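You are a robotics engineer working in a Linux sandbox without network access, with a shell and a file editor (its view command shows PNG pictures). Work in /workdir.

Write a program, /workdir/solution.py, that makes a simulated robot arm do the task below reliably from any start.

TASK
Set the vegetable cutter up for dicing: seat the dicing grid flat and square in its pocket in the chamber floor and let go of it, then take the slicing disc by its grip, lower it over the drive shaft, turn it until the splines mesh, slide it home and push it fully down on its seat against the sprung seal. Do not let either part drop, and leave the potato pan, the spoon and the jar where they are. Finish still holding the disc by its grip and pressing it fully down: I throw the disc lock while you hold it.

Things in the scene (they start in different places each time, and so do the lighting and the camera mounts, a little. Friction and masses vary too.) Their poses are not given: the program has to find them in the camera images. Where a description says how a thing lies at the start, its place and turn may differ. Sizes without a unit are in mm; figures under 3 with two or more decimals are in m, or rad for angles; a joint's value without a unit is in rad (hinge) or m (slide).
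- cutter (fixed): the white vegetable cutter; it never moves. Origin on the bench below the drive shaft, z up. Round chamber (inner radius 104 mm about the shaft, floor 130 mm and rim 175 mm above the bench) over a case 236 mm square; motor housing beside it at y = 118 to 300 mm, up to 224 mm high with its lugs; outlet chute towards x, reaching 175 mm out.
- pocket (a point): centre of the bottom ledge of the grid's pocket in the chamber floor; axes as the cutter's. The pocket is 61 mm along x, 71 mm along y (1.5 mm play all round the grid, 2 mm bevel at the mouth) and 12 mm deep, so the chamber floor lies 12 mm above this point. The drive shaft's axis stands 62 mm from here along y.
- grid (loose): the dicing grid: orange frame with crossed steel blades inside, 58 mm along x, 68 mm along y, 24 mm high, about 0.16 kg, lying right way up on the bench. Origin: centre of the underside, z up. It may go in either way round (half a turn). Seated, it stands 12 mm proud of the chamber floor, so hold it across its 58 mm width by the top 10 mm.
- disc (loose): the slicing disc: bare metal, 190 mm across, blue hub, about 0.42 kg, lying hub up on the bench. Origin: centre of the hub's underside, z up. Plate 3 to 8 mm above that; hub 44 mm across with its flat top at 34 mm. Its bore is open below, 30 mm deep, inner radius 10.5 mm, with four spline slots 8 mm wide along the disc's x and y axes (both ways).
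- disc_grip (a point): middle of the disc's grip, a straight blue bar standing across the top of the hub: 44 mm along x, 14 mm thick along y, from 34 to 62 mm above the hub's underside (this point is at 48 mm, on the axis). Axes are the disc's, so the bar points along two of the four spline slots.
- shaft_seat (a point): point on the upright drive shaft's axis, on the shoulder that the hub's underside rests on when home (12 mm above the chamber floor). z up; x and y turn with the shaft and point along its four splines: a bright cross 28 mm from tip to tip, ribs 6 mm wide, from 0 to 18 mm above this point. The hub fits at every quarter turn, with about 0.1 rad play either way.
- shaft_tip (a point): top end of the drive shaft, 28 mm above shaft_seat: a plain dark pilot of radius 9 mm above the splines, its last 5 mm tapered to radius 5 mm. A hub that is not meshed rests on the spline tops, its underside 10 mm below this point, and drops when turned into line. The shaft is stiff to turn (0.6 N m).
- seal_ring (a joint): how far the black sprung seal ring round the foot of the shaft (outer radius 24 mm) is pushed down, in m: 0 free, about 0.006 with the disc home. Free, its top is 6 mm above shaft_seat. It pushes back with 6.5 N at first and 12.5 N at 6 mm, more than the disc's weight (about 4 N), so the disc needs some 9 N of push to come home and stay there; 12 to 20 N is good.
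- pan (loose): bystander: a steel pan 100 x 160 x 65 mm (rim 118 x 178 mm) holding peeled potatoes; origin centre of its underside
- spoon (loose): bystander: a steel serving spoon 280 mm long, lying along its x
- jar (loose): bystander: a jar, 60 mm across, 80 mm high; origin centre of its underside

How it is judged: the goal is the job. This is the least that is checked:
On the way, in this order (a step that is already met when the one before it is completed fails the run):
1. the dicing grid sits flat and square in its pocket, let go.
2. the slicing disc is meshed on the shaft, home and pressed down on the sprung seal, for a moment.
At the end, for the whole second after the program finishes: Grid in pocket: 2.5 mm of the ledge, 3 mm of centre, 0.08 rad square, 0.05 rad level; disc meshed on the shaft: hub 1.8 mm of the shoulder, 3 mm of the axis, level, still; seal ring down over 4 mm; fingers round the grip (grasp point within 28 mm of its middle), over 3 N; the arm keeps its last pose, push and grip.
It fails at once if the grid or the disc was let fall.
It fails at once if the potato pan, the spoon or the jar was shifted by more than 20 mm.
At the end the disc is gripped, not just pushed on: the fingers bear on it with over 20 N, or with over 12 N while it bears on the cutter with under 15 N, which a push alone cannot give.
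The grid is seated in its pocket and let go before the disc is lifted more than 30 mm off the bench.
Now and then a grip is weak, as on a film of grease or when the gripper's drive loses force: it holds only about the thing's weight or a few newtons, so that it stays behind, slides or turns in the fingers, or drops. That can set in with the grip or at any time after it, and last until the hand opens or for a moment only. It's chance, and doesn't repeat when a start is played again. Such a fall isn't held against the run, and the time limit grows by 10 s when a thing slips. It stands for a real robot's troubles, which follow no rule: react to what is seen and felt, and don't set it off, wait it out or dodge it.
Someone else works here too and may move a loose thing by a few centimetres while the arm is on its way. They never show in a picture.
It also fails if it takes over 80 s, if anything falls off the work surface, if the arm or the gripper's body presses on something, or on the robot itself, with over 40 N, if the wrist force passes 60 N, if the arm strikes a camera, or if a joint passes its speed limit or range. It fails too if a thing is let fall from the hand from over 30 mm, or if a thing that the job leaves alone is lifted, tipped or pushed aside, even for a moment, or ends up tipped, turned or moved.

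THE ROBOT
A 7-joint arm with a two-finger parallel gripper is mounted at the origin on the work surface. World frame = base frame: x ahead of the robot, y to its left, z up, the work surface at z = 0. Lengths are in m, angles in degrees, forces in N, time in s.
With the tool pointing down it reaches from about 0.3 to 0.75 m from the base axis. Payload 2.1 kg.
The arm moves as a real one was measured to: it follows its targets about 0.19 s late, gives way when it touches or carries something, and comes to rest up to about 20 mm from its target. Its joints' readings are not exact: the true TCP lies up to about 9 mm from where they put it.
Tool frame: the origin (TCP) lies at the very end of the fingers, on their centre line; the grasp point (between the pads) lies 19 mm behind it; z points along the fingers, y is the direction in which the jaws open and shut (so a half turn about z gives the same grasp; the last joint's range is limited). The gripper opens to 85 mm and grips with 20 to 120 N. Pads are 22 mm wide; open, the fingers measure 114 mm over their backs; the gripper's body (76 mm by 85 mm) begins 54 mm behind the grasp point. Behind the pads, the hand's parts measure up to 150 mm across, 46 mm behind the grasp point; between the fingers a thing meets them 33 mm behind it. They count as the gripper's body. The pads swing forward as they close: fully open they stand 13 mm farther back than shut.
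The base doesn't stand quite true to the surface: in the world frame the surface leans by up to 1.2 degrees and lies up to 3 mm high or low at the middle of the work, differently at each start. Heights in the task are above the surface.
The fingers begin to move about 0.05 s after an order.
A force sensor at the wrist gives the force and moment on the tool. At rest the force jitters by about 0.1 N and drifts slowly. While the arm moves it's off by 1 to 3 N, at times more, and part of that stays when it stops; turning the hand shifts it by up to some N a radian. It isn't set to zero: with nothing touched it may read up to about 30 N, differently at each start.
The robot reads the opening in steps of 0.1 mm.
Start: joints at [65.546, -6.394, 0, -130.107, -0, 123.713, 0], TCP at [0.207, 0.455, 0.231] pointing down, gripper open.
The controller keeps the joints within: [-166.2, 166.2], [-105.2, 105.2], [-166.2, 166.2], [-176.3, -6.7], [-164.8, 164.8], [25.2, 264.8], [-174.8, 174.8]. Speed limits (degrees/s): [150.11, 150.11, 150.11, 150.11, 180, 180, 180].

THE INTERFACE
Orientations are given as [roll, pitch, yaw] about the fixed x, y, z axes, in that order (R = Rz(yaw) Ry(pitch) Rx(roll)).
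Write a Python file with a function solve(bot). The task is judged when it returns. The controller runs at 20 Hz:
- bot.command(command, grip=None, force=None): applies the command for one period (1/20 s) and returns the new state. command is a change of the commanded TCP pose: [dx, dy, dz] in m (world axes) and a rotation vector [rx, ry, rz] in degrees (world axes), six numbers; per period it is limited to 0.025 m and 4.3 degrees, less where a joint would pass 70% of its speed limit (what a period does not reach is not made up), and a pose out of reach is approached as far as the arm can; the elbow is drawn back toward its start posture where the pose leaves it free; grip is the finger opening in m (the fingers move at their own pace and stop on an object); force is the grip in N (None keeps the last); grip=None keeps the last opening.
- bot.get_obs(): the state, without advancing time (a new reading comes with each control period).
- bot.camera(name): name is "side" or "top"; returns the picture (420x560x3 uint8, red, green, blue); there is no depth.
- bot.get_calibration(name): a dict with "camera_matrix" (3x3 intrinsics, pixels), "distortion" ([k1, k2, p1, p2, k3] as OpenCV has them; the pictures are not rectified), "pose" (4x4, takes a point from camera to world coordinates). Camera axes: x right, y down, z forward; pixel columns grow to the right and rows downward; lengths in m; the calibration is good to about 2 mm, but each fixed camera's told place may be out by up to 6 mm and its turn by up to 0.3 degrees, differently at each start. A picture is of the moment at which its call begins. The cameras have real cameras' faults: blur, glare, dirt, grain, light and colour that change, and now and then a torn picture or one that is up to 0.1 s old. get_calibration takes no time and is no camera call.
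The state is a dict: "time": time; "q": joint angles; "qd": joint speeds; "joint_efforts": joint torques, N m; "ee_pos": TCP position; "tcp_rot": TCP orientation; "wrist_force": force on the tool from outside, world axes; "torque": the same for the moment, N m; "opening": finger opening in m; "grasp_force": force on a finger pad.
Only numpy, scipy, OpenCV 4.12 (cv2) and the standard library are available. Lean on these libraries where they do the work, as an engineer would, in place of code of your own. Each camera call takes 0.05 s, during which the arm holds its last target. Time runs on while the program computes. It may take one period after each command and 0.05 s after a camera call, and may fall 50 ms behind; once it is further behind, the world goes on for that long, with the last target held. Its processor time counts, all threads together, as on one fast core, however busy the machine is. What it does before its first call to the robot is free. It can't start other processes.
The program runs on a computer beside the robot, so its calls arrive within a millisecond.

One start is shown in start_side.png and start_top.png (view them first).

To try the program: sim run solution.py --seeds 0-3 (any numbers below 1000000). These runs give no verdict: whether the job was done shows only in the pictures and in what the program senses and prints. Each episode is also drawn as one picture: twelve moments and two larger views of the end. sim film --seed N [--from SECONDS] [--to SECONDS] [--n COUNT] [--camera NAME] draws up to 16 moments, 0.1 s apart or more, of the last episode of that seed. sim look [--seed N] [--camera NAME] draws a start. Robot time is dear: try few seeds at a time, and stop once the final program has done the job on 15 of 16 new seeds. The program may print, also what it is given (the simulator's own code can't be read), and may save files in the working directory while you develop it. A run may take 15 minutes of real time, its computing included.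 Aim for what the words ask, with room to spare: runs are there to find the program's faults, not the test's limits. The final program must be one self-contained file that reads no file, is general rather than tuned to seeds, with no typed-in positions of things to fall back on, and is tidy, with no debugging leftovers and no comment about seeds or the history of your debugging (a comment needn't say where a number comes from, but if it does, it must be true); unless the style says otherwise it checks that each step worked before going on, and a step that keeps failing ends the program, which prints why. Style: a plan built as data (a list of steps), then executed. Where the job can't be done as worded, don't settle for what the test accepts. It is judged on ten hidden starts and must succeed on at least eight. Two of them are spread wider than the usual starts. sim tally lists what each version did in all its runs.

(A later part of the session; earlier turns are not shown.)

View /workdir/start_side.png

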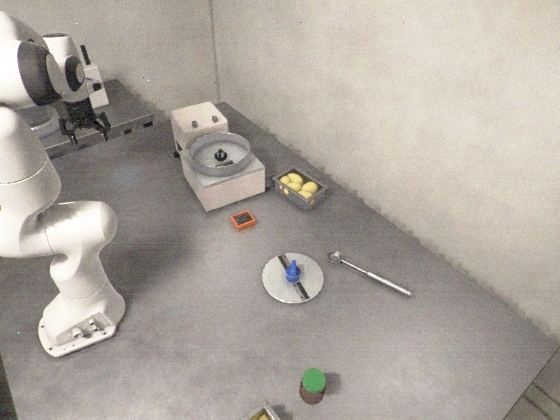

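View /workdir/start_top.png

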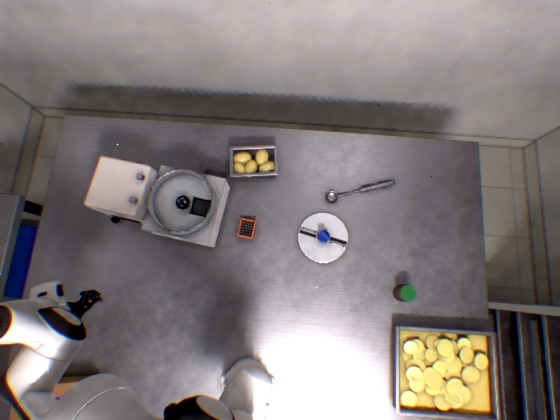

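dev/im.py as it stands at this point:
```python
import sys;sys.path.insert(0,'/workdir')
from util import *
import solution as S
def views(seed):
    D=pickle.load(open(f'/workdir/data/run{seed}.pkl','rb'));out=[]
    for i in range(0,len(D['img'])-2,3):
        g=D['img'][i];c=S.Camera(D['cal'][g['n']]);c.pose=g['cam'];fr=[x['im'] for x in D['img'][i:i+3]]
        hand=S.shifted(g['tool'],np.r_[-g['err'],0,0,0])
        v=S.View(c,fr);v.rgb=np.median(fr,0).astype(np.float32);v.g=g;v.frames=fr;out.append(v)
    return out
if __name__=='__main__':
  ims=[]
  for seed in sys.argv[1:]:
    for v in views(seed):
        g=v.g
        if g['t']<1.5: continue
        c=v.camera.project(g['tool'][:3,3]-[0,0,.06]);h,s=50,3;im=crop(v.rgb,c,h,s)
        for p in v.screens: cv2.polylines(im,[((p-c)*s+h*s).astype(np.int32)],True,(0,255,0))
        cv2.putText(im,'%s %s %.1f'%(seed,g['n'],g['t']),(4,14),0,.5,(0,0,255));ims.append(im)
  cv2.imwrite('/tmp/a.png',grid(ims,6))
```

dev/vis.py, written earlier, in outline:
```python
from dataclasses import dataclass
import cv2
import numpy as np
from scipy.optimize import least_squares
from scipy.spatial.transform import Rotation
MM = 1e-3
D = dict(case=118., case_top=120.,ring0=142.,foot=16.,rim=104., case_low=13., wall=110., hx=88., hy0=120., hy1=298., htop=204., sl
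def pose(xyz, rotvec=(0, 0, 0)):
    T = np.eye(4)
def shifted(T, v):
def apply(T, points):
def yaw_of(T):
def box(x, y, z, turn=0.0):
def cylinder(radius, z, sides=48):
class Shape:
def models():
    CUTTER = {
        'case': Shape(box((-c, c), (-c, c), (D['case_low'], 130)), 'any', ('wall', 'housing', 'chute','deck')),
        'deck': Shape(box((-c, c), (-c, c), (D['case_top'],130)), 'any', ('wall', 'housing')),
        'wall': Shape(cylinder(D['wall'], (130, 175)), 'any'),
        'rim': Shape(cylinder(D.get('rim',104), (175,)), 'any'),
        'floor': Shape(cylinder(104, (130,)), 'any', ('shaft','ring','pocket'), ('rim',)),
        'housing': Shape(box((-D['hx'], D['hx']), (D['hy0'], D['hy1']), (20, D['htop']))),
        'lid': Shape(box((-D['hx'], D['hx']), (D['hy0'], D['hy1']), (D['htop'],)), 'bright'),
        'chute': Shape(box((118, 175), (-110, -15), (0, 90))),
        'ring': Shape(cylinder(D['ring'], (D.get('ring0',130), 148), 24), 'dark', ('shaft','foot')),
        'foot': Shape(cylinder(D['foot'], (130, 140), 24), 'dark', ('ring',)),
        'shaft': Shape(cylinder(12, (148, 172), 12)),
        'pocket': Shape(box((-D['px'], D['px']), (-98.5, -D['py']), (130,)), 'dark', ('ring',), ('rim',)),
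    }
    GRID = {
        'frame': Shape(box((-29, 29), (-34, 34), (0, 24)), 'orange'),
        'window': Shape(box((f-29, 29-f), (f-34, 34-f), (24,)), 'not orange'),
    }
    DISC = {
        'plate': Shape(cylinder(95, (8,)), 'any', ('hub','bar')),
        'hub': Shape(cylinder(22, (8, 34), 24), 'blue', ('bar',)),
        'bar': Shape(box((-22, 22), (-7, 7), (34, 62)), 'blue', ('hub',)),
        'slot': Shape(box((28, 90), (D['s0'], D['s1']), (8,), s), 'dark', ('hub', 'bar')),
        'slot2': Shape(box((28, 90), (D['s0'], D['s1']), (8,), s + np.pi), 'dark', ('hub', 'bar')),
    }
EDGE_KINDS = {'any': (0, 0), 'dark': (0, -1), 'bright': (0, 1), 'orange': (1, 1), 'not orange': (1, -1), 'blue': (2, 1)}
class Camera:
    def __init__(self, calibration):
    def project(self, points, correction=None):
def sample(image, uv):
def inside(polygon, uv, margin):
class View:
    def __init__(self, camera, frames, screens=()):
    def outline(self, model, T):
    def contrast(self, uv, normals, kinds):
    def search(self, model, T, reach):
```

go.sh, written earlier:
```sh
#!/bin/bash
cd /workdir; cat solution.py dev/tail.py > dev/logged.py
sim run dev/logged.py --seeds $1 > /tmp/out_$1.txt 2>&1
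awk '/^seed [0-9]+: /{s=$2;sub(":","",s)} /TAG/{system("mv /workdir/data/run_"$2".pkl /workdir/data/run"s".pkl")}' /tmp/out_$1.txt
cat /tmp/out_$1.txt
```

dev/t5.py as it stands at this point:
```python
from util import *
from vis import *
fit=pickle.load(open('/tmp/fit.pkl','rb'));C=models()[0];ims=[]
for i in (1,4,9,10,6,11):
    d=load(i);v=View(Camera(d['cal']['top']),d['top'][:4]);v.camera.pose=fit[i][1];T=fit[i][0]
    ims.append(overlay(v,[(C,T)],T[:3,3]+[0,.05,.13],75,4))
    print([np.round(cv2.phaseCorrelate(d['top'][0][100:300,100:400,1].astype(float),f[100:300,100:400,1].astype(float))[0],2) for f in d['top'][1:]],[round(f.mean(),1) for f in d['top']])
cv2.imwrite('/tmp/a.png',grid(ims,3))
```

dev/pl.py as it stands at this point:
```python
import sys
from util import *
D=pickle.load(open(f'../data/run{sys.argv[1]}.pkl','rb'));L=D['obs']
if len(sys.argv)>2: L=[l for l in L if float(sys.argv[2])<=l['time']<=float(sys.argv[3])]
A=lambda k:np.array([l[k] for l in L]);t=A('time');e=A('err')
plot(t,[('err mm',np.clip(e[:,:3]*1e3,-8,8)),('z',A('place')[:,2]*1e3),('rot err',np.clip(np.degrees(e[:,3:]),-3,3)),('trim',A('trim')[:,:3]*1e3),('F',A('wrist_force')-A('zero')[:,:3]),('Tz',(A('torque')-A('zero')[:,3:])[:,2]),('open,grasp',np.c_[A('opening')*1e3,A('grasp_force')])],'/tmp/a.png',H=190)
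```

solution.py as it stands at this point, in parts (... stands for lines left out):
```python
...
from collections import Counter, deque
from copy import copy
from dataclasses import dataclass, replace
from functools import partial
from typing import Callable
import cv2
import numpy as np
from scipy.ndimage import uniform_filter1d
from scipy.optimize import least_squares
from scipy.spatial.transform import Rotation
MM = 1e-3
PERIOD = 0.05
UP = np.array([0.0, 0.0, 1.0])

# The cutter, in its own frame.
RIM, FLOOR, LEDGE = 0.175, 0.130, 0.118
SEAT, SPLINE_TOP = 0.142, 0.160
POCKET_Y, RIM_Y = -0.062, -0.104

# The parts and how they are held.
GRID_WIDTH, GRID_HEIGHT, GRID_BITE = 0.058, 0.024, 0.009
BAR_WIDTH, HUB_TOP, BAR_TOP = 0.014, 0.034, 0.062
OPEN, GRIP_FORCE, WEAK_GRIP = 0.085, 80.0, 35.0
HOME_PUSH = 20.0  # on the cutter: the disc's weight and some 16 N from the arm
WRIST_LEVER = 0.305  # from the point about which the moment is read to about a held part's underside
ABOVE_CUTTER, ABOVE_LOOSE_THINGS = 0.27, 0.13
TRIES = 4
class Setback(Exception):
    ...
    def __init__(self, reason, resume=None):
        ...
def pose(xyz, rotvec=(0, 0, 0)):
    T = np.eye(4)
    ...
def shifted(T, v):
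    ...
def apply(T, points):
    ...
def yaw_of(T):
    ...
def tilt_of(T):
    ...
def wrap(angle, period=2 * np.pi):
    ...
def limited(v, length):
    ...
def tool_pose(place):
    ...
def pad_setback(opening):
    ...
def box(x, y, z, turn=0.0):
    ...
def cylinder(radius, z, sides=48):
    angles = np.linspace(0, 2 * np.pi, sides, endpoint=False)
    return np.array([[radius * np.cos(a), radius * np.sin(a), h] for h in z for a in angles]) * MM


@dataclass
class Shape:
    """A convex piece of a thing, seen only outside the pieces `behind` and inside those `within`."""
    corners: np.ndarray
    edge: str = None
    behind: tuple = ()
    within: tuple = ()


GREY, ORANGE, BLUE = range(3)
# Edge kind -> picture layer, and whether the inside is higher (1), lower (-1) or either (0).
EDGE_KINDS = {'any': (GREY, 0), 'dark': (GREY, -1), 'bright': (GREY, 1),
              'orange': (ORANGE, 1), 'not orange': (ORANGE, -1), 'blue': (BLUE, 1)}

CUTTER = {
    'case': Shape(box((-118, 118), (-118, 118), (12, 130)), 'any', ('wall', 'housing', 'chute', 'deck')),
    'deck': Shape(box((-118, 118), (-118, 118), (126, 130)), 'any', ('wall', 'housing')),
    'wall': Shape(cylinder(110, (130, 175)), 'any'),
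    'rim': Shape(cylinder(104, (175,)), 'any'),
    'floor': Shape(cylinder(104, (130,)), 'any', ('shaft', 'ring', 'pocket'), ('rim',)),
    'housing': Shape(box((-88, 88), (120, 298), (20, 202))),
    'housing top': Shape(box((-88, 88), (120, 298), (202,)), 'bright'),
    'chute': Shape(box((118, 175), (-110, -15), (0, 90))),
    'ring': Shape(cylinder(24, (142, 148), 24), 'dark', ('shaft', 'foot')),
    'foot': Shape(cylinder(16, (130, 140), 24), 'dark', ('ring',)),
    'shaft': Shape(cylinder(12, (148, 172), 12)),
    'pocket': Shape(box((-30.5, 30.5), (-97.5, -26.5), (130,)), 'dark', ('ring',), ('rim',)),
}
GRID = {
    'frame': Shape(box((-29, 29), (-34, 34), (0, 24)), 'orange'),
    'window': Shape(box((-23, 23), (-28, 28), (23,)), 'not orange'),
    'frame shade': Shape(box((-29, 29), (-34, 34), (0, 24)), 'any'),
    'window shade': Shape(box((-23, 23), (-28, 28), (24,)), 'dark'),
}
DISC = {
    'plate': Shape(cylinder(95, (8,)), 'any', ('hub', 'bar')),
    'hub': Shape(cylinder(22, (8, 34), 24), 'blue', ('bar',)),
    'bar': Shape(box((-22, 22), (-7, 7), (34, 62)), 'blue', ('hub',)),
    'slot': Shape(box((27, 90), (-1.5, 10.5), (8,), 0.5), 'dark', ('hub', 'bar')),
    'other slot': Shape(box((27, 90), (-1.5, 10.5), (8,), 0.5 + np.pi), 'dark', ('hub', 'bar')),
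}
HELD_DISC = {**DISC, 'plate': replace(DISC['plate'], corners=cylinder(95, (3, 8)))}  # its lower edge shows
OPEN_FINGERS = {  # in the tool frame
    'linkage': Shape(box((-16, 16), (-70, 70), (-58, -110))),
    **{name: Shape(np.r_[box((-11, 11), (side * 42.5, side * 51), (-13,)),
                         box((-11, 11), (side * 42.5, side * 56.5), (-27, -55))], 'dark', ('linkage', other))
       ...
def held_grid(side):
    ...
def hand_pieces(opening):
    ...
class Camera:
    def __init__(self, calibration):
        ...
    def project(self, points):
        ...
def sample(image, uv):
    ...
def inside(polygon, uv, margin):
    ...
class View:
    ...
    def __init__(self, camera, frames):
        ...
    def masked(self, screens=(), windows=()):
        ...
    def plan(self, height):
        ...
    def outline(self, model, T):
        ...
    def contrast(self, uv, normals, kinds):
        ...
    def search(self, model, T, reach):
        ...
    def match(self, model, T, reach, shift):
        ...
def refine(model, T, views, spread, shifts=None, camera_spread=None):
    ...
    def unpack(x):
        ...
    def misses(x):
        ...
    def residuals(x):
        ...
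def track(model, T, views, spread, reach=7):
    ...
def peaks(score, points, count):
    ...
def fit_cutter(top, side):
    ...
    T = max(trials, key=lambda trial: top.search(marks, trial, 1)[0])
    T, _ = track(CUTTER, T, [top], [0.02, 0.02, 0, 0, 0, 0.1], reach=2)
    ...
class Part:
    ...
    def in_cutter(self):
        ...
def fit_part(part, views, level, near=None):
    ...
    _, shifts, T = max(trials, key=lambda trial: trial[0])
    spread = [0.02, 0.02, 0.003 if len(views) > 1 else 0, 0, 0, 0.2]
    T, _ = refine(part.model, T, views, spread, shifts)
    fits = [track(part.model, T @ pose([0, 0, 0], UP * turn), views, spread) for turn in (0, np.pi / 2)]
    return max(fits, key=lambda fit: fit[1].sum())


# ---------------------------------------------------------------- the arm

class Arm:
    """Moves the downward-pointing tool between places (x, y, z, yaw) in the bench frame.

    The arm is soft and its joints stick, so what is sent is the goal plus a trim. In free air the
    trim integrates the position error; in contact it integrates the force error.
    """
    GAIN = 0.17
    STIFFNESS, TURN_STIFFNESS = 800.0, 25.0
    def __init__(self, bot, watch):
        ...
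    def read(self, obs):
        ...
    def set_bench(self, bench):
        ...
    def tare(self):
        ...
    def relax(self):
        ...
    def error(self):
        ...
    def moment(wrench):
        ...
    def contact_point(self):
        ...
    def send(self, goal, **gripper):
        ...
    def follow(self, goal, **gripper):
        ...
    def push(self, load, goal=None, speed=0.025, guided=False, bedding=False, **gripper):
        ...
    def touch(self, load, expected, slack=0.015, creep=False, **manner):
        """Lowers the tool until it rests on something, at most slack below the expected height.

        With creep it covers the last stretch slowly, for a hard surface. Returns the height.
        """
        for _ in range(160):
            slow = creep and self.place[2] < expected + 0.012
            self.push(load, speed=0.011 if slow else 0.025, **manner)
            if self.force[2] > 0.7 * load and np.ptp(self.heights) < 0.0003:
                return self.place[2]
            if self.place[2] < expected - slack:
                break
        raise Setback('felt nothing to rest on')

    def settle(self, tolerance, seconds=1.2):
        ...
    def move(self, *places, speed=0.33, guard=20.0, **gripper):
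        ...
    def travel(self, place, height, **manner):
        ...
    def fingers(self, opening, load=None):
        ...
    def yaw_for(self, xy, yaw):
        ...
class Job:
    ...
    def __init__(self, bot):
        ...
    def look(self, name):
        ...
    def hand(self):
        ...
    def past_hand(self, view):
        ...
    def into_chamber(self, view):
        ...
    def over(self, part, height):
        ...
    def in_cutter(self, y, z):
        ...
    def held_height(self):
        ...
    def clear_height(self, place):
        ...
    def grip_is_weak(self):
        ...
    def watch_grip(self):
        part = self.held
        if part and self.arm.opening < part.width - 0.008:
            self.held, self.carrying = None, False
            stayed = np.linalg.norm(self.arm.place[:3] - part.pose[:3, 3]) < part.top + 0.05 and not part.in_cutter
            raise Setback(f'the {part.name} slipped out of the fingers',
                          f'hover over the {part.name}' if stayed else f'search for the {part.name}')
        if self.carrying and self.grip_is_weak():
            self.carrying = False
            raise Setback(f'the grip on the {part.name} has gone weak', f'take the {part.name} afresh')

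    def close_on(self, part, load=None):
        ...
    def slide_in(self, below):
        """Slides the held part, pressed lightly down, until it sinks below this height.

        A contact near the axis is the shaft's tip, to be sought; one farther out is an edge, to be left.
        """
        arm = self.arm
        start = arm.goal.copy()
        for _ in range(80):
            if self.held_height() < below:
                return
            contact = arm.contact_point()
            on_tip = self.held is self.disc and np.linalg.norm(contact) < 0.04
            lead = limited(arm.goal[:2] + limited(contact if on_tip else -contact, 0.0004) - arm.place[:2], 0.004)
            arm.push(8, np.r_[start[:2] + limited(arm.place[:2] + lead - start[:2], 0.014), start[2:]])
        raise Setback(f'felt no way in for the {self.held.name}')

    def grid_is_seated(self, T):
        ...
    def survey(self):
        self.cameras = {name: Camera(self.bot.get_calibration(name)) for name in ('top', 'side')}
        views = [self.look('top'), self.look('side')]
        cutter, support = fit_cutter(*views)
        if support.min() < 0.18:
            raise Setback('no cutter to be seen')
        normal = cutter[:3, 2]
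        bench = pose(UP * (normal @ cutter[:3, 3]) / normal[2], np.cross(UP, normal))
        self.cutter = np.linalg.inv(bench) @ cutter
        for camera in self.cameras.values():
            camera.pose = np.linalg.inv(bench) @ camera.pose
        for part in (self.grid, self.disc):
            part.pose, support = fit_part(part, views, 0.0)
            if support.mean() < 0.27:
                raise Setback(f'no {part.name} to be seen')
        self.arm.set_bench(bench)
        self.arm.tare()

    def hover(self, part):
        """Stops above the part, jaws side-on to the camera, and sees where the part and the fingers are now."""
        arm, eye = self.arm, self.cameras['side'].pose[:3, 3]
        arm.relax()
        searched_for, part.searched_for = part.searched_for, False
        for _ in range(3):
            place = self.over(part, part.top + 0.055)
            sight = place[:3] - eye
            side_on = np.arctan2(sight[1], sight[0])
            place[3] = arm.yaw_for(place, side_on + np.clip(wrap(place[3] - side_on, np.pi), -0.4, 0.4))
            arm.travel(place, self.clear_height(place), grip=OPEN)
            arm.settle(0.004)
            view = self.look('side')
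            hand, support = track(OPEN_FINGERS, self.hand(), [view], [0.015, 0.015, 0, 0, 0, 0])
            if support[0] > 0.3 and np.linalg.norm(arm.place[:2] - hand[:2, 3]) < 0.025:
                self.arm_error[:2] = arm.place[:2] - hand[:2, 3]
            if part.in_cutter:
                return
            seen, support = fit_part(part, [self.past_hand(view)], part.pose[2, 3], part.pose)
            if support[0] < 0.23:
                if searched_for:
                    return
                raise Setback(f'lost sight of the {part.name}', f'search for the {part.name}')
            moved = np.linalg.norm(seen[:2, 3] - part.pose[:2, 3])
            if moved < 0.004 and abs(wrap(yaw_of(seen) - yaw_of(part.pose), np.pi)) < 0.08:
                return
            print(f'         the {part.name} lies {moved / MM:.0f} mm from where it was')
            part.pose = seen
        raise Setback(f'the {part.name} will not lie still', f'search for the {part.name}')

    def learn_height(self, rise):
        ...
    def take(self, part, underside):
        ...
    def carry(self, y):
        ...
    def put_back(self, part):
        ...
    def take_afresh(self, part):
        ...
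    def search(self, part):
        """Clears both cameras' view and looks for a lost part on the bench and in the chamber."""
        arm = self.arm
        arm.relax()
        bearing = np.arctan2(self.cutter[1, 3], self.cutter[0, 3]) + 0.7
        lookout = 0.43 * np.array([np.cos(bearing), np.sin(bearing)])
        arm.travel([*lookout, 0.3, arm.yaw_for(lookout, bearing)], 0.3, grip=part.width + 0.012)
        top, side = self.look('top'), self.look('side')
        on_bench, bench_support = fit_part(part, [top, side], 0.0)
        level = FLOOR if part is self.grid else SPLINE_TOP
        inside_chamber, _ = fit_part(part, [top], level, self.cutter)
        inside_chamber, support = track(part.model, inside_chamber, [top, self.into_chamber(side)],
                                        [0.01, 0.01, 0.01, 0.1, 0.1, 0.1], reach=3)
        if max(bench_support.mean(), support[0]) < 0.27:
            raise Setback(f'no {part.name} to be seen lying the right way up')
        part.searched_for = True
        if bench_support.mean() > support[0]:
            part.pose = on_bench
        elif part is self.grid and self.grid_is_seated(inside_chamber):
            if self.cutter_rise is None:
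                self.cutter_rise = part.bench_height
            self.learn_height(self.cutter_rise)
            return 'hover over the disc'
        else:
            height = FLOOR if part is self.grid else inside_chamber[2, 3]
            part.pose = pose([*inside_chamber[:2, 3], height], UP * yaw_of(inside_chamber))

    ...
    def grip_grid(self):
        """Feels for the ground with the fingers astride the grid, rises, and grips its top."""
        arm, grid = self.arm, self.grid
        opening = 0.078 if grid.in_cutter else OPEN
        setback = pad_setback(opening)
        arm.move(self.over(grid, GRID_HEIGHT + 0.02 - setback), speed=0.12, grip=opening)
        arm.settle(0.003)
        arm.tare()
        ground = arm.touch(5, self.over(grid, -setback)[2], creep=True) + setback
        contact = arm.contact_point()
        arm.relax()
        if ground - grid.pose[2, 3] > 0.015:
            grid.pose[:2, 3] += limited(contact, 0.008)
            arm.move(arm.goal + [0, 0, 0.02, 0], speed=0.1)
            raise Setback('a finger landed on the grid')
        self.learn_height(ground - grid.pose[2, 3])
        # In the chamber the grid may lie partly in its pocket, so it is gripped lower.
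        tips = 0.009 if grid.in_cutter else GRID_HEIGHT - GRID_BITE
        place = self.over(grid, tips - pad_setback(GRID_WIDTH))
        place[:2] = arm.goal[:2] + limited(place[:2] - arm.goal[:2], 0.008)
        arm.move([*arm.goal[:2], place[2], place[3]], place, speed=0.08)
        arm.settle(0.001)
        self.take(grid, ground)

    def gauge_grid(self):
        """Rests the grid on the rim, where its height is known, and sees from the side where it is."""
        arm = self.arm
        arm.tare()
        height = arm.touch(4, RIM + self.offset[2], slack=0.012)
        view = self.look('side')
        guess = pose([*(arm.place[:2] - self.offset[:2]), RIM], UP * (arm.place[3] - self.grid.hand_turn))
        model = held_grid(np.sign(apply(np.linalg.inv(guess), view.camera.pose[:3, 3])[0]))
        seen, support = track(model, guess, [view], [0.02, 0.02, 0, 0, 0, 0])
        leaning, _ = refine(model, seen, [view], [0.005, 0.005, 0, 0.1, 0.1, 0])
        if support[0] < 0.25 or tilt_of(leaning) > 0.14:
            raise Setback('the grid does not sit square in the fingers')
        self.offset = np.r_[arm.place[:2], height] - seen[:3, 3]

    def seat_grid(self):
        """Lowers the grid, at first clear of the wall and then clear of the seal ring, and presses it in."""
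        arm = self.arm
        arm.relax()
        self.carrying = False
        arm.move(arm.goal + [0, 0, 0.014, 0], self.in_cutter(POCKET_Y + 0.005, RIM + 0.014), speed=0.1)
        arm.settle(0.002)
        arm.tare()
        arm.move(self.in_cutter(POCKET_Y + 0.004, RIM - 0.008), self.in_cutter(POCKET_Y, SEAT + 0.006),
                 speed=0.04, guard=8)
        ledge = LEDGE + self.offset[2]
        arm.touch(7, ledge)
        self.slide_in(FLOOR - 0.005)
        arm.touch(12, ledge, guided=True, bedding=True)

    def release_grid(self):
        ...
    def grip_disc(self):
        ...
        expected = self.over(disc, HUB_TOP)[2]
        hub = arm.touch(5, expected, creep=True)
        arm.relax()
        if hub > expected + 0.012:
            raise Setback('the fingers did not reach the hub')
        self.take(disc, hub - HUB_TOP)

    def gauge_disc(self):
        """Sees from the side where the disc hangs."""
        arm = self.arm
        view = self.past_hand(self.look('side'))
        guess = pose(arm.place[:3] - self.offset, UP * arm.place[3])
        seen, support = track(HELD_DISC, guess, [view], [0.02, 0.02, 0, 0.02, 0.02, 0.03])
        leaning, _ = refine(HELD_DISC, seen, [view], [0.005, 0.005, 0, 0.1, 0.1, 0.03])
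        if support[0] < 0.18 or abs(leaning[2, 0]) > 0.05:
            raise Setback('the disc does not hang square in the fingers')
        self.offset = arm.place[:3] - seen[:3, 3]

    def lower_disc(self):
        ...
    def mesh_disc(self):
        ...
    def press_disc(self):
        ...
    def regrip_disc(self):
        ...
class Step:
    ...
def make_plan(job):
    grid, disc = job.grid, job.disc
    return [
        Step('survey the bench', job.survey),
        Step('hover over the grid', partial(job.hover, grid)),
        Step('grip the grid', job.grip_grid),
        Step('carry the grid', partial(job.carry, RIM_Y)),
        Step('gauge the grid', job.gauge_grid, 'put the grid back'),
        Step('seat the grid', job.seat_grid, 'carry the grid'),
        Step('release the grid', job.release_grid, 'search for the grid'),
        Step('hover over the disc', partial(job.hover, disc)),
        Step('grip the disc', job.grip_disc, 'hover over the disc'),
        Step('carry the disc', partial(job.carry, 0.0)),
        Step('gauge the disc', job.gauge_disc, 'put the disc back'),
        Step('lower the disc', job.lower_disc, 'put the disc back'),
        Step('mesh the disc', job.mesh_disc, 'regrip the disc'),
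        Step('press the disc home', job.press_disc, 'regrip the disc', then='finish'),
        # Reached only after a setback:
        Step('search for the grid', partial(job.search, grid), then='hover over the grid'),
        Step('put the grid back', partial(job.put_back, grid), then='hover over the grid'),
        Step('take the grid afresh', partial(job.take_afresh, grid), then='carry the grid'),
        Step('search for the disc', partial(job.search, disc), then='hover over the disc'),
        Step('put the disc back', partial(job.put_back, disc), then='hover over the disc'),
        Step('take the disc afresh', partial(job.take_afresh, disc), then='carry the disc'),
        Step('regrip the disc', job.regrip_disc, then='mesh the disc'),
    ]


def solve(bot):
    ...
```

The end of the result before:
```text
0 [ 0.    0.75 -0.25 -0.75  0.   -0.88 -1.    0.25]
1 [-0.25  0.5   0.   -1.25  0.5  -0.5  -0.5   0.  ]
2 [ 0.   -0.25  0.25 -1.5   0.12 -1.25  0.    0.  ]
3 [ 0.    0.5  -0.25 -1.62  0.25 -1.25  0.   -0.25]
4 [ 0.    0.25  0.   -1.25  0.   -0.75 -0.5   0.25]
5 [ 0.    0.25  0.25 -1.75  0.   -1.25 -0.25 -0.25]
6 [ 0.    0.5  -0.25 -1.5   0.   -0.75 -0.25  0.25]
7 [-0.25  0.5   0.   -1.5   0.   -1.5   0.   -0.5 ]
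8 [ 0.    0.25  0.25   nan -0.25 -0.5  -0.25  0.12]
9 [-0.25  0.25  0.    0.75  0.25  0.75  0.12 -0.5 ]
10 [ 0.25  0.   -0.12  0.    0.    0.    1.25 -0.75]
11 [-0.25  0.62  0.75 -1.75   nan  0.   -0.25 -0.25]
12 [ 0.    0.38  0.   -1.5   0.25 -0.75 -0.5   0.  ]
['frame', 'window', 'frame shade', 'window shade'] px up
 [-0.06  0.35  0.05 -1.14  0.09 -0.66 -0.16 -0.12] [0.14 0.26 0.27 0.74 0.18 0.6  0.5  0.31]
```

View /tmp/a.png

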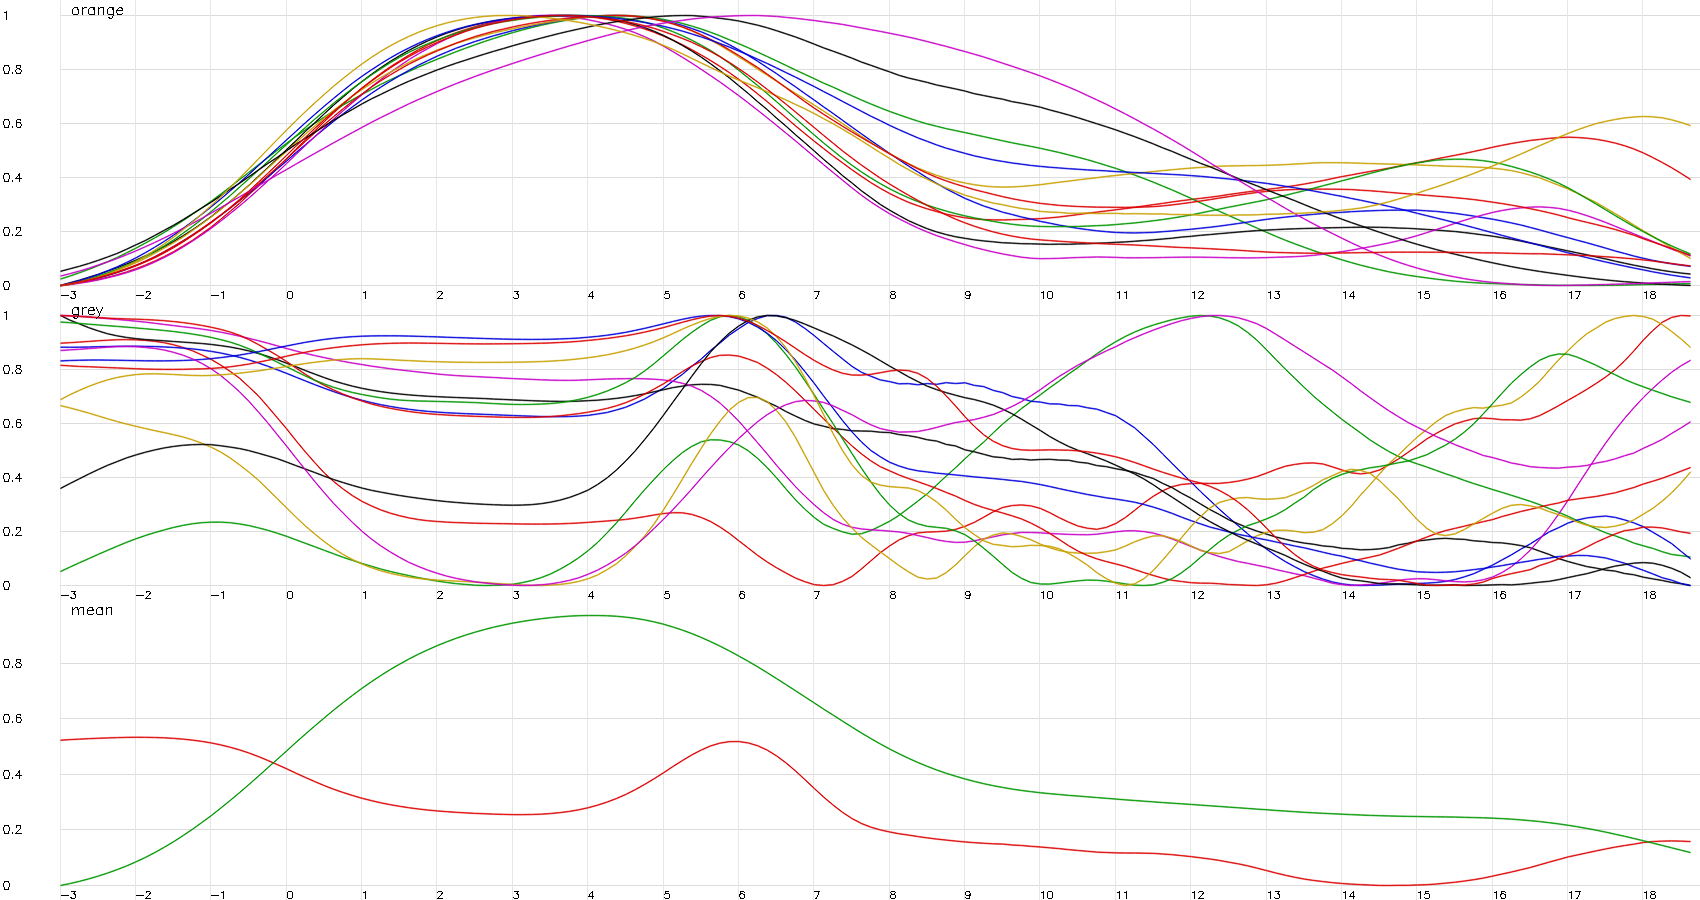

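```bash
cd /workdir; python3 - <<'E'
s=open('solution.py').read()
def rep(a,b,n=1):
    global s
    assert s.count(a)==n,a
    s=s.replace(a,b)
rep("Shape(box((-29, 29), (-34, 34), (0, 24))","Shape(box((-29, 29), (-34, 34), (2, 24))",2)
rep("POCKET_Y, RIM_Y = -0.062, -0.104","POCKET_Y, GAUGE_Y = -0.062, -0.095");rep("job.carry, RIM_Y","job.carry, GAUGE_Y")
rep("""            self.push(load, speed=0.011 if slow else 0.025, **manner)
""","""            self.push(load, speed=0.011 if slow else 0.025, **manner)
            if np.linalg.norm(self.force) < 1.2:  # not touching yet: follow the sensor's drift
                self.zero += 0.12 * (self.wrenches[-1] - self.zero)
""")
rep("- arm.place[:2], 0.004)","- arm.place[:2], 0.006)");rep("arm.push(8, np.r_[start","arm.push(10, np.r_[start")
rep("if self.carrying and self.grip_is_weak():","""over_shaft = part is self.disc and np.linalg.norm(self.arm.place[:2] - self.cutter[:2, 3]) < 0.1
        if self.carrying and self.grip_is_weak() and not over_shaft:  # there it is safer to go on""")
rep("if support.mean() < 0.27:","if support.max() < 0.33:")
rep("if max(bench_support.mean(), support[0]) < 0.27:","if max(bench_support.max(), support[0]) < 0.33:")
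rep("if bench_support.mean() > support[0]:","if bench_support.sum() > support.sum():")
rep("""[0.015, 0.015, 0, 0, 0, 0])
            if support[0] > 0.3 and np.linalg.norm(arm.place[:2] - hand[:2, 3]) < 0.025:""","""[0.015, 0.015, 0, 0, 0, 0], reach=8)
            if support[0] > 0.35 and np.linalg.norm(arm.place[:2] - hand[:2, 3]) < 0.03:""")
rep("""part.searched_for, False
""","""part.searched_for, False
        if part.in_cutter and not searched_for:
            return f'search for the {part.name}'
""")
rep("grid.pose[2, 3] > 0.015:","grid.pose[2, 3] > 0.0165:")
rep("Step('grip the grid', job.grip_grid),","Step('grip the grid', job.grip_grid, 'hover over the grid'),")
rep("""            raise Setback('a finger landed on the grid')
""","""            raise Setback('a finger landed on the grid', 'hover over the grid' if grid.in_cutter else 'grip the grid')
""")
open('solution.py','w').write(s)
E
cd dev; sed -i 's/range(9)/[0,1,2,3,4,5,6,7,8,11,12]/; s/for var in\[.*\]:/for var in[(12,(126,130),202)]:/; s/v=\[v for v in V if .05<v.g\[.opening.\]<.06\]/v=[v for v in V if .05<v.g["opening"]<.06]/' t14.py; OMP_NUM_THREADS=1 OPENBLAS_NUM_THREADS=1 python3 t14.py
cat > t16.py <<'E'
from im import *
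from solution import *
import vis
np.set_printoptions(precision=2,suppress=True,linewidth=170)
fit=pickle.load(open('/tmp/fit.pkl','rb'))
G=Part('grid', GRID, ORANGE, 0.018, GRID_WIDTH, np.pi / 2, GRID_HEIGHT)
def ratio(v,T):
    eye=apply(np.linalg.inv(T),v.camera.pose[:3,3]);k=np.abs(eye[:2]).argmax();s=np.sign(eye[k]);half=np.array([.029,.034])
    out=[]
    for at,z in((-s*(half[k]-.005),.016),(s*half[k],.014)):
        P=np.zeros((1,5,3));P[...,k]=at;P[...,1-k]=np.linspace(-.008,.008,5)-np.sign(eye[1-k])*.006;P[...,2]=z
        out.append(sample(v.layers,v.camera.project(apply(T,P)))[...,1].mean())
    return out[0]/out[1]
ims=[]
for i in range(16):
    d=load(i);B=np.linalg.inv(vis.bench_of(fit[i][0]));V=[]
    for k,n in enumerate(('top','side')):
        c=Camera(d['cal'][n]);c.pose=B@fit[i][1+k];V.append(View(c,d[n][:3]))
    T,s=fit_part(G,V,0.);print(i,round(T[2,3]*1e3,1),s,round(ratio(V[1],T),2))
for seed in(9,10):
    A=views(seed);V=[v for v in A if 'search' in v.g['step']];T,s=fit_part(G,V,0.);print(seed,'fallen',s,ratio(V[1],T))
    for v in A:
        if v.g['step'] in('hover over the grid','gauge the grid'): ims.append(crop(v.rgb,v.camera.project(v.g['tool'][:3,3]-[0,0,.05 if 'hov' in v.g['step'] else 0]),30,5))
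cv2.imwrite('/tmp/a.png',grid(ims,4))
E
python3 t16.py
```

View /tmp/a.png

```text
(12, (126, 130), 202) 
 x [ 0.1 -0.1  0.3  1.3  0.7 -1.5 -0.8 -0.7  0.5  2.   1.3] 
 y [-3.1 -0.8 -1.5 -1.  -3.9  1.4 -2.2  2.2  2.1  0.5  3.6] 
 z [ 0.2 -0.3  0.   0.1  0.2  0.   0.   0.3 -0.1  0.1 -0.1] 
 [45.6 45.5 -1.6 -0.2 -0.8  1.7 -0.3 -1.5]
0 1.6 [0.42 0.47] 0.62
1 4.4 [0.46 0.46] 0.59
2 1.0 [0.54 0.49] 0.51
3 -2.8 [0.34 0.48] 0.67
4 2.6 [0.41 0.5 ] 0.57
5 6.8 [0.46 0.47] 0.65
6 3.2 [0.36 0.44] 0.57
7 0.5 [0.46 0.34] 0.81
8 2.3 [0.53 0.4 ] 0.8
9 -0.5 [0.39 0.47] 0.48
10 0.9 [0.45 0.41] 0.65
11 -0.8 [0.35 0.52] 0.65
12 2.1 [0.47 0.5 ] 0.47
13 0.6 [0.4  0.45] 0.57
14 2.1 [0.48 0.47] 0.7
15 3.5 [0.47 0.48] 0.61
9 fallen [0.37 0.43] 0.7791101
10 fallen [0.47 0.45] 0.72727823
```

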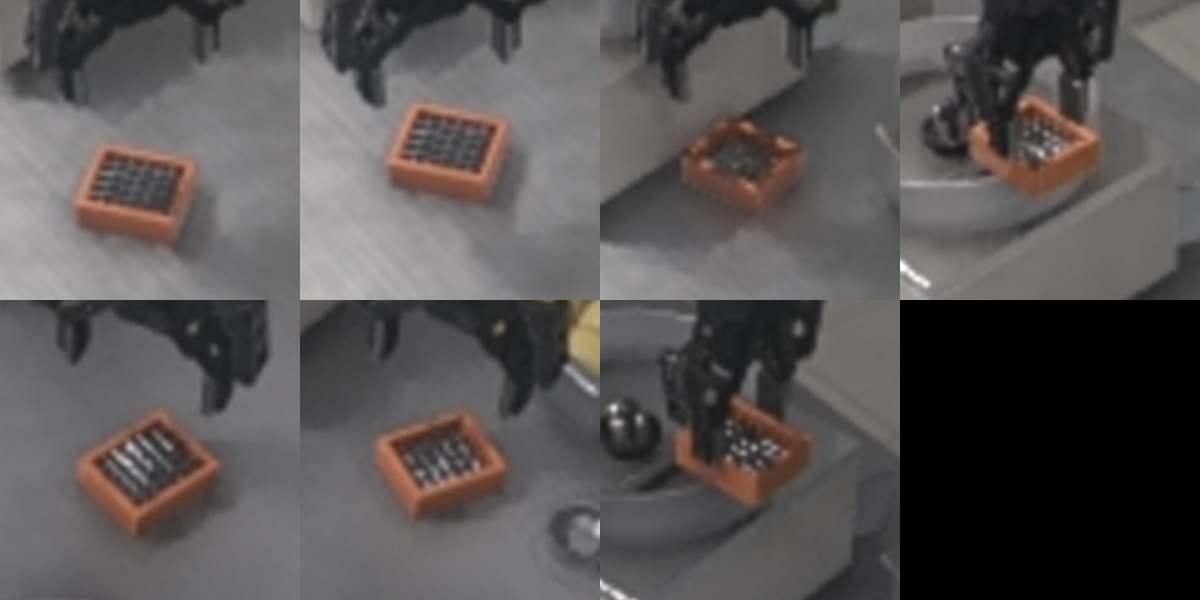

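```bash
cd /workdir/dev; cat > t17.py <<'E'
from im import *
from solution import *
np.set_printoptions(precision=2,suppress=True,linewidth=170)
G=Part('grid', GRID, ORANGE, 0.018, GRID_WIDTH, np.pi / 2, GRID_HEIGHT)
def feats(v,T):
    # centre of the non-orange patch, as a depth below the top
    x,y=np.mgrid[-20:21:2,-25:26:2]*1e-3;P=np.stack([x,y,0*x+.024],-1);eye=apply(np.linalg.inv(T),v.camera.pose[:3,3]);ray=-eye/np.linalg.norm(eye)
    o=sample(v.layers,v.camera.project(apply(T,P)))[...,1];out=[]
    wall=np.minimum((np.sign(ray[0])*.024-x)/ray[0],(np.sign(ray[1])*.029-y)/ray[1])*-ray[2]
    k=np.abs(eye[:2]).argmax();Q=np.zeros((1,5,3));Q[...,k]=np.sign(eye[k])*[.029,.034][k];Q[...,1-k]=np.linspace(-.015,.015,5);Q[...,2]=.014
    ref=sample(v.layers,v.camera.project(apply(T,Q)))[...,1].mean()
    for a,b in((4,8),(8,12),(12,16),(16,20),(20,30)): out.append(o[(wall>a*1e-3)&(wall<b*1e-3)].mean()/ref)
    M=lambda z:{'w':Shape(box((-24,24),(-29,29),(z,)),'not orange',(),('top',)),'top':Shape(box((-31,31),(-36,36),(24,)))}
    return np.array(out),np.array([v.search(M(z),T,0)[0] for z in(20,17,14,11,8)])
for seed in range(13):
    for v in views(seed):
        g=v.g
        if g['n']=='side' and g['t']>2 and g['opening']>.08 and g['tool'][2,3]<.1:
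            T,s=fit_part(G,[v],g['grid'][2,3],g['grid']);print(seed,round(g['t']),*feats(v,T),'FLIP' if g['t']>20 else '')
E
python3 t17.py
```

```text
0 7 [0.69 0.56 0.48 0.3  0.2 ] [0.52 0.45 0.47 0.45 0.43] 
1 5 [0.53 0.38 0.23 0.15 0.09] [0.4  0.48 0.46 0.44 0.41] 
2 5 [0.7  0.48 0.29 0.18 0.1 ] [0.32 0.37 0.35 0.31 0.28] 
2 9 [0.67 0.47 0.28 0.18 0.1 ] [0.31 0.37 0.33 0.31 0.28] 
2 12 [0.66 0.45 0.26 0.16 0.09] [0.3  0.35 0.31 0.3  0.27] 
3 7 [0.35 0.3  0.25 0.39 0.22] [0.39 0.43 0.42 0.33 0.31] 
3 10 [0.72 0.56 0.42 0.44 0.24] [0.5  0.56 0.59 0.49 0.45] 
3 14 [0.66 0.5  0.36 0.29 0.19] [0.4  0.45 0.47 0.37 0.34] 
4 7 [0.68 0.58 0.47 0.31 0.25] [0.44 0.55 0.45 0.46 0.45] 
5 7 [ nan 0.86 0.65 0.45 0.26] [0.41 0.51 0.54 0.52 0.5 ] 
6 5 [0.7  0.59 0.39 0.29 0.17] [0.19 0.27 0.3  0.28 0.25] 
7 6 [0.95 0.8  0.62 0.46 0.34] [0.24 0.29 0.3  0.28 0.23] 
8 8 [0.7  0.6  0.48 0.35 0.16] [0.59 0.63 0.68 0.69 0.68] 
8 10 [0.71 0.6  0.48 0.35 0.17] [0.58 0.63 0.68 0.69 0.68] 
9 5 [0.66 0.44 0.39 0.2  0.05] [0.3  0.36 0.37 0.35 0.31] 
9 8 [0.68 0.45 0.43 0.22 0.06] [0.3  0.35 0.37 0.35 0.31] 
9 25 [0.85 0.77 0.64 0.5  0.29] [0.04 0.14 0.2  0.21 0.2 ] FLIP
10 6 [0.77 0.67 0.51 0.37 0.18] [0.28 0.36 0.37 0.37 0.32] 
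10 25 [0.87 0.85 0.76 0.55 0.33] [0.12 0.26 0.32 0.31 0.3 ] FLIP
11 7 [ nan 0.69 0.56 0.43 0.28] [0.59 0.66 0.68 0.57 0.56] 
12 6 [0.65 0.63 0.42 0.32 0.17] [0.36 0.39 0.37 0.35 0.32] 
/workdir/dev/t17.py:12: RuntimeWarning: Mean of empty slice.
  for a,b in((4,8),(8,12),(12,16),(16,20),(20,30)): out.append(o[(wall>a*1e-3)&(wall<b*1e-3)].mean()/ref)
numpy/_core/_methods.py:144: RuntimeWarning: invalid value encountered in divide
  ret = ret.dtype.type(ret / rcount)
```

```bash
cd /workdir; python3 - <<'E'
s=open('solution.py').read()
def rep(a,b,n=1):
    global s
    assert s.count(a)==n,a
    s=s.replace(a,b)
rep("""# ---------------------------------------------------------------- the arm
""","""def grid_is_upside_down(side, T):
    \"\"\"The blades lie at the top of the frame, so upside down the far inner wall shows much deeper.\"\"\"
    mouth = Shape(box((-31, 31), (-36, 36), (24,)))
    walls = [Shape(box((-24, 24), (-29, 29), (z,)), 'not orange', within=('mouth',)) for z in (20, 11)]
    shallow, deep = [side.search({'mouth': mouth, 'wall': wall}, T, 0)[0] for wall in walls]
    return shallow < 0.5 * deep


# ---------------------------------------------------------------- the arm
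""")
rep("""            part.pose = on_bench
""","""            if part is self.grid and grid_is_upside_down(side, on_bench):
                raise Setback('the grid has fallen upside down')
            part.pose = on_bench
""")
rep("self.in_cutter(POCKET_Y + 0.004, RIM - 0.008), self.in_cutter(POCKET_Y, SEAT + 0.006)","self.in_cutter(POCKET_Y + 0.004, RIM - 0.005), self.in_cutter(POCKET_Y, SEAT + 0.014)")
open('solution.py','w').write(s)
E
cd dev; python3 - <<'E'
s=open('t16.py').read()
s=s.replace("round(ratio(V[1],T),2)","grid_is_upside_down(V[1],T)").replace("ratio(V[1],T))","grid_is_upside_down(V[1],T))").replace("print(i,round(T[2,3]*1e3,1),s,","print(i,end=' ',*[").replace("grid_is_upside_down(V[1],T))\nfor seed","grid_is_upside_down(V[1],T)])\nfor seed")
exec(s)
E
cat > fault2.py <<'E'
def FAULT(tag, cur, t, job, k):
    g, d = {'0.35965': ((6, 0), (7, 0)), '0.32956': ((-5, 4), (0, -8)), '0.31307': ((4, -5), (-6, 6)), '0.31302': ((0, 0), (0, 0))}[tag]
    return k
def _wrap(name, i):
    f = getattr(Job, name)
    def w(self):
        f(self)
        tag = '%.5f' % self.bot.get_calibration('top')['pose'][0][3]
        e = {'0.35965': ((6, 0), (7, 0)), '0.32956': ((-5, 4), (0, -8)), '0.31307': ((4, -5), (-6, 6)), '0.31302': ((0, 0), (0, 0))}[tag][i]
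        self.offset[:2] += np.array(e) * 1e-3; print('INJECT', e)
    setattr(Job, name, w)
_wrap('gauge_grid', 0); _wrap('gauge_disc', 1)
E
cd ..; dev/go.sh 12-15 dev/fault2.py
```

```text
0 False 1 False 2 False 3 False 4 False 5 False 6 False 7 False 8 False 9 False 10 False 11 False 12 False 13 False 14 False 15 False 9 fallen [0.37 0.43] True
10 fallen [0.47 0.45] True
seed 12: ran (51.21 s, 1.51 s of it while the program computed)
 peaks : {'wrist_N': 17.42, 'joint_speed': 0.42}
 0.0 s  survey the bench # F0 | sup 0.45 0.54/0.43 0.48/0.49 0.48/0.48 0.29/0.26 0.48/0.72 0.48/0.72 0.25/0.50
 1.6 s  hover over the grid # F3 | sup 0.59 0.50 0.50 0.26 | err [ -2.4 -12.7   0. ] rise 0.0
 6.0 s  grip the grid # F10 | err [ -6.2 -16.9   7. ] rise 0.0 | off [ -6.2 -16.9  23.1] at [  -1.7 -311.    -0. ] yaw 102
 12.5 s  carry the grid
 16.0 s  gauge the grid
 INJECT (0, 0) # F3 | sup 0.43 0.43 | last [ -1.6 -92.2 175. ] lean [0.2 0.9] | off [ -3.7 -19.3  21.1] at [ -2.1 -92.6 175. ] yaw 78
 18.1 s  seat the grid # F52 | off [ -3.7 -19.3  21.1] at [  1.4 -58.3 117.6] yaw 79
 23.6 s  release the grid # F9 | sup 0.44 | last [ -0.4 -61.7 122.9] lean [-1.2  0.2] | err [ -7.3 -18.3   8.5] rise 8.5
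 26.9 s  hover over the disc # F2 | sup 0.65 0.73 0.73 0.50 | err [-10.1 -15.6   8.5] rise 8.5
 30.7 s  grip the disc # F7 | err [-10.1 -15.6   8.5] rise 8.5 | off [-10.1 -15.6  43.7] at [ -64.5 -544.9    2.9] yaw -70
 37.1 s  carry the disc
 41.7 s  gauge the disc
 INJECT (0, 0) # F0 | sup 0.66 0.66 | last [ -8.5   0.8 196.7] lean [0.1 0.6] | off [  1.3 -23.   43.7] at [ -8.5   0.6 196.7] yaw -11
 41.9 s  lower the disc # F7 | off [  1.3 -23.   43.7] at [  1.8   4.1 157.7] yaw -11
 44.4 s  mesh the disc # F10 | off [  1.3 -23.   43.7] at [ -0.5   8.1 155.1] yaw 63
 47.6 s  press the disc home # F22 | off [  1.3 -23.   43.7] at [ -1.6  10.8 139.7] yaw 60 | force [-1.6  0.2 19.9] cop [-5.1  3.7] grip 81 tilt [ 0.3 -2.8]
 The grid is seated and the disc is held home: throw the lock.
seed 13: ran (62.61 s, 1.46 s of it while the program computed)
 peaks : {'wrist_N': 17.16, 'joint_speed': 0.43}; upsets: ['grid was moved 32 mm at 4.8 s']
 0.0 s  survey the bench # F0 | sup 0.50 0.51/0.50 0.40/0.47 0.41/0.46 0.26/0.23 0.69/0.58 0.69/0.58 0.45/0.38
 1.3 s  hover over the grid
 the grid lies 33 mm from where it was # F3 | sup 0.59 0.45 0.45 0.24 0.61 0.44 0.44 0.19 | err [-7.6 -8.8  0. ] rise 0.0
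 8.6 s  grip the grid # F5 | err [ -9.8 -10.7   4.7] rise 0.0 | off [ -9.8 -10.7  15.9] at [ -31.6 -557.1    0. ] yaw 21
 16.1 s  carry the grid
 20.4 s  gauge the grid
 INJECT (6, 0) # F6 | sup 0.41 0.43 | last [-10.  -89.8 175. ] lean [-0.7 -3.2] | off [  4.3 -19.8  16.6] at [-15.5 -87.9 175. ] yaw 81
 22.5 s  seat the grid # F10 | off [  4.3 -19.8  16.6] at [ -7.  -65.5 118. ] yaw 81
 29.9 s  release the grid # F10 | sup 0.43 | last [ -0.2 -61.9 118. ] lean [-0.5  0.5] | err [-10.3 -11.5   5.4] rise 5.4
 33.1 s  hover over the disc # F3 | sup 0.34 0.60 0.60 0.41 | err [-10.3 -11.5   5.4] rise 5.4
 35.8 s  grip the disc # F7 | err [-10.3 -11.5   5.4] rise 5.4 | off [-10.3 -11.5  40.1] at [ -85.  -236.5   -1.6] yaw 118
 41.4 s  carry the disc
 46.2 s  gauge the disc
 INJECT (7, 0) # F0 | sup 0.66 0.66 | last [-10.9  -0.5 198. ] lean [-0.4 -0.4] | off [ 11.9 -12.1  40.1] at [-17.7  -1.5 198. ] yaw -9
 46.4 s  lower the disc # F11 | off [ 11.9 -12.1  40.1] at [ -7.6  -5.3 161. ] yaw -9
 50.6 s  mesh the disc # F12 | off [ 11.9 -12.1  40.1] at [-11.4  -2.3 161.2] yaw 106
 setback: the splines did not mesh
 55.4 s  regrip the disc # F9 | off [ 11.9 -12.1  39.4] at [-12.3  -2.8 160. ] yaw 111
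 56.3 s  mesh the disc # F10 | off [ 11.9 -12.1  39.4] at [-11.9  -5.6 157.2] yaw 43
 59.2 s  press the disc home # F20 | off [ 11.9 -12.1  39.4] at [-13.7  -5.4 141.6] yaw 42 | force [-1.3 -0.6 19.6] cop [-6.   4.5] grip 41 tilt [ 1.3 -0.8]
 The grid is seated and the disc is held home: throw the lock.
seed 14: ran (50.37 s, 1.22 s of it while the program computed)
 peaks : {'wrist_N': 16.7, 'joint_speed': 0.34}
 0.0 s  survey the bench # F0 | sup 0.48 0.55/0.46 0.49/0.47 0.49/0.47 0.27/0.28 0.49/0.57 0.49/0.57 0.22/0.35
 1.3 s  hover over the grid # F3 | sup 0.65 0.47 0.47 0.26 | err [ -0.6 -13.4   0. ] rise 0.0
 5.3 s  grip the grid # F7 | err [ -2.7 -16.3   4.1] rise 0.0 | off [ -2.7 -16.3  20.2] at [-128.6 -276.9   -0. ] yaw 102
 11.9 s  carry the grid
 15.2 s  gauge the grid
 INJECT (-5, 4) # F8 | sup 0.46 0.46 | last [ -3.7 -89.3 175. ] lean [2.4 0.1] | off [ -5.1 -17.4  20. ] at [  0.4 -94.  175. ] yaw 100
 17.5 s  seat the grid # F15 | off [ -5.1 -17.4  20. ] at [  8.1 -64.9 118. ] yaw 100
 23.1 s  release the grid # F11 | sup 0.38 | last [ -0.  -61.8 121.8] lean [-0.1  0.8] | err [ -4.8 -19.5   7. ] rise 7.0
 26.5 s  hover over the disc # F2 | sup 0.66 0.59 0.59 0.37 | err [-10.2 -14.2   7. ] rise 7.0
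 30.4 s  grip the disc # F4 | err [-10.2 -14.2   7. ] rise 7.0 | off [-10.2 -14.2  42.5] at [-185.7 -537.3    1. ] yaw -12
 35.4 s  carry the disc
 40.1 s  gauge the disc
 INJECT (0, -8) # F0 | sup 0.65 0.65 | last [ -2.3   4.3 196. ] lean [-0.6  0.7] | off [ -3.6 -29.2  42.5] at [ -0.8  12.3 196. ] yaw 10
 40.2 s  lower the disc # F10 | off [ -3.6 -29.2  42.5] at [  2.1  13.  158.1] yaw 10
 44.2 s  mesh the disc # F8 | off [ -3.6 -29.2  42.5] at [  2.7  12.7 154. ] yaw 24
 44.9 s  press the disc home # F21 | off [ -3.6 -29.2  42.5] at [  3.2  13.1 139.7] yaw 25 | force [-0.5  0.2 20.6] cop [ 4.1 -0.2] grip 81 tilt [ 0.5 -0.9]
 The grid is seated and the disc is held home: throw the lock.
seed 15: ran (67.88 s, 1.57 s of it while the program computed)
 peaks : {'wrist_N': 10.97, 'joint_speed': 0.32}
 0.0 s  survey the bench # F0 | sup 0.51 0.58/0.42 0.47/0.48 0.49/0.49 0.25/0.29 0.54/0.61 0.54/0.61 0.38/0.39
 1.6 s  hover over the grid # F3 | sup 0.64 0.47 0.48 0.30 | err [ -0.9 -11.    0. ] rise 0.0
 6.7 s  grip the grid # F9 | err [ -5.9 -15.4   8.3] rise 0.0 | off [ -5.9 -15.4  26.7] at [ 208.6 -373.5    0. ] yaw 92
 13.5 s  carry the grid
 17.3 s  gauge the grid
 INJECT (4, -5) # F3 | sup 0.42 0.44 | last [ -3.7 -93.7 175. ] lean [-0.6  1.2] | off [  1.1 -22.5  21.7] at [ -8.9 -90.4 175. ] yaw 74
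 19.7 s  seat the grid # F12 | off [  1.1 -22.5  21.7] at [ -4.1 -63.  128.8] yaw 74
 setback: felt no way in for the grid
 28.5 s  carry the grid
 30.9 s  gauge the grid
 INJECT (4, -5) # F3 | sup 0.42 0.42 | last [  5.8 -98.4 175. ] lean [0.4 0.1] | off [  1.1 -22.5  22. ] at [  0.6 -94.5 175. ] yaw 74
 32.9 s  seat the grid # F12 | off [  1.1 -22.5  22. ] at [ -2.5 -62.5 129.5] yaw 74
 setback: felt no way in for the grid
 40.9 s  carry the grid
 43.4 s  gauge the grid
 INJECT (4, -5) # F3 | sup 0.45 0.45 | last [  6. -99. 175.] lean [-0.3  0.4] | off [  1.1 -22.2  22. ] at [  0.9 -95.4 175. ] yaw 74
 45.3 s  seat the grid # F12 | off [  1.1 -22.2  22. ] at [ -1.5 -62.4 129.6] yaw 74
 setback: felt no way in for the grid
 53.3 s  carry the grid
 55.7 s  gauge the grid
 INJECT (4, -5) # F3 | sup 0.43 0.42 | last [  6.3 -99.1 175. ] lean [ 0.4 -0.2] | off [  1.  -22.2  22. ] at [  1.  -95.1 175. ] yaw 74
 57.7 s  seat the grid # F12 | off [  1.  -22.2  22. ] at [ -0.8 -62.3 129.8] yaw 74
 Stopping: could not seat the grid in 4 tries: felt no way in for the grid.
seed 12 drawn, picture: /workdir/pics/film_38_12.png
seed 13 drawn, picture: /workdir/pics/film_38_13.png
seed 14 drawn, picture: /workdir/pics/film_38_14.png
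seed 15 drawn, picture: /workdir/pics/film_38_15.png
4 run
```

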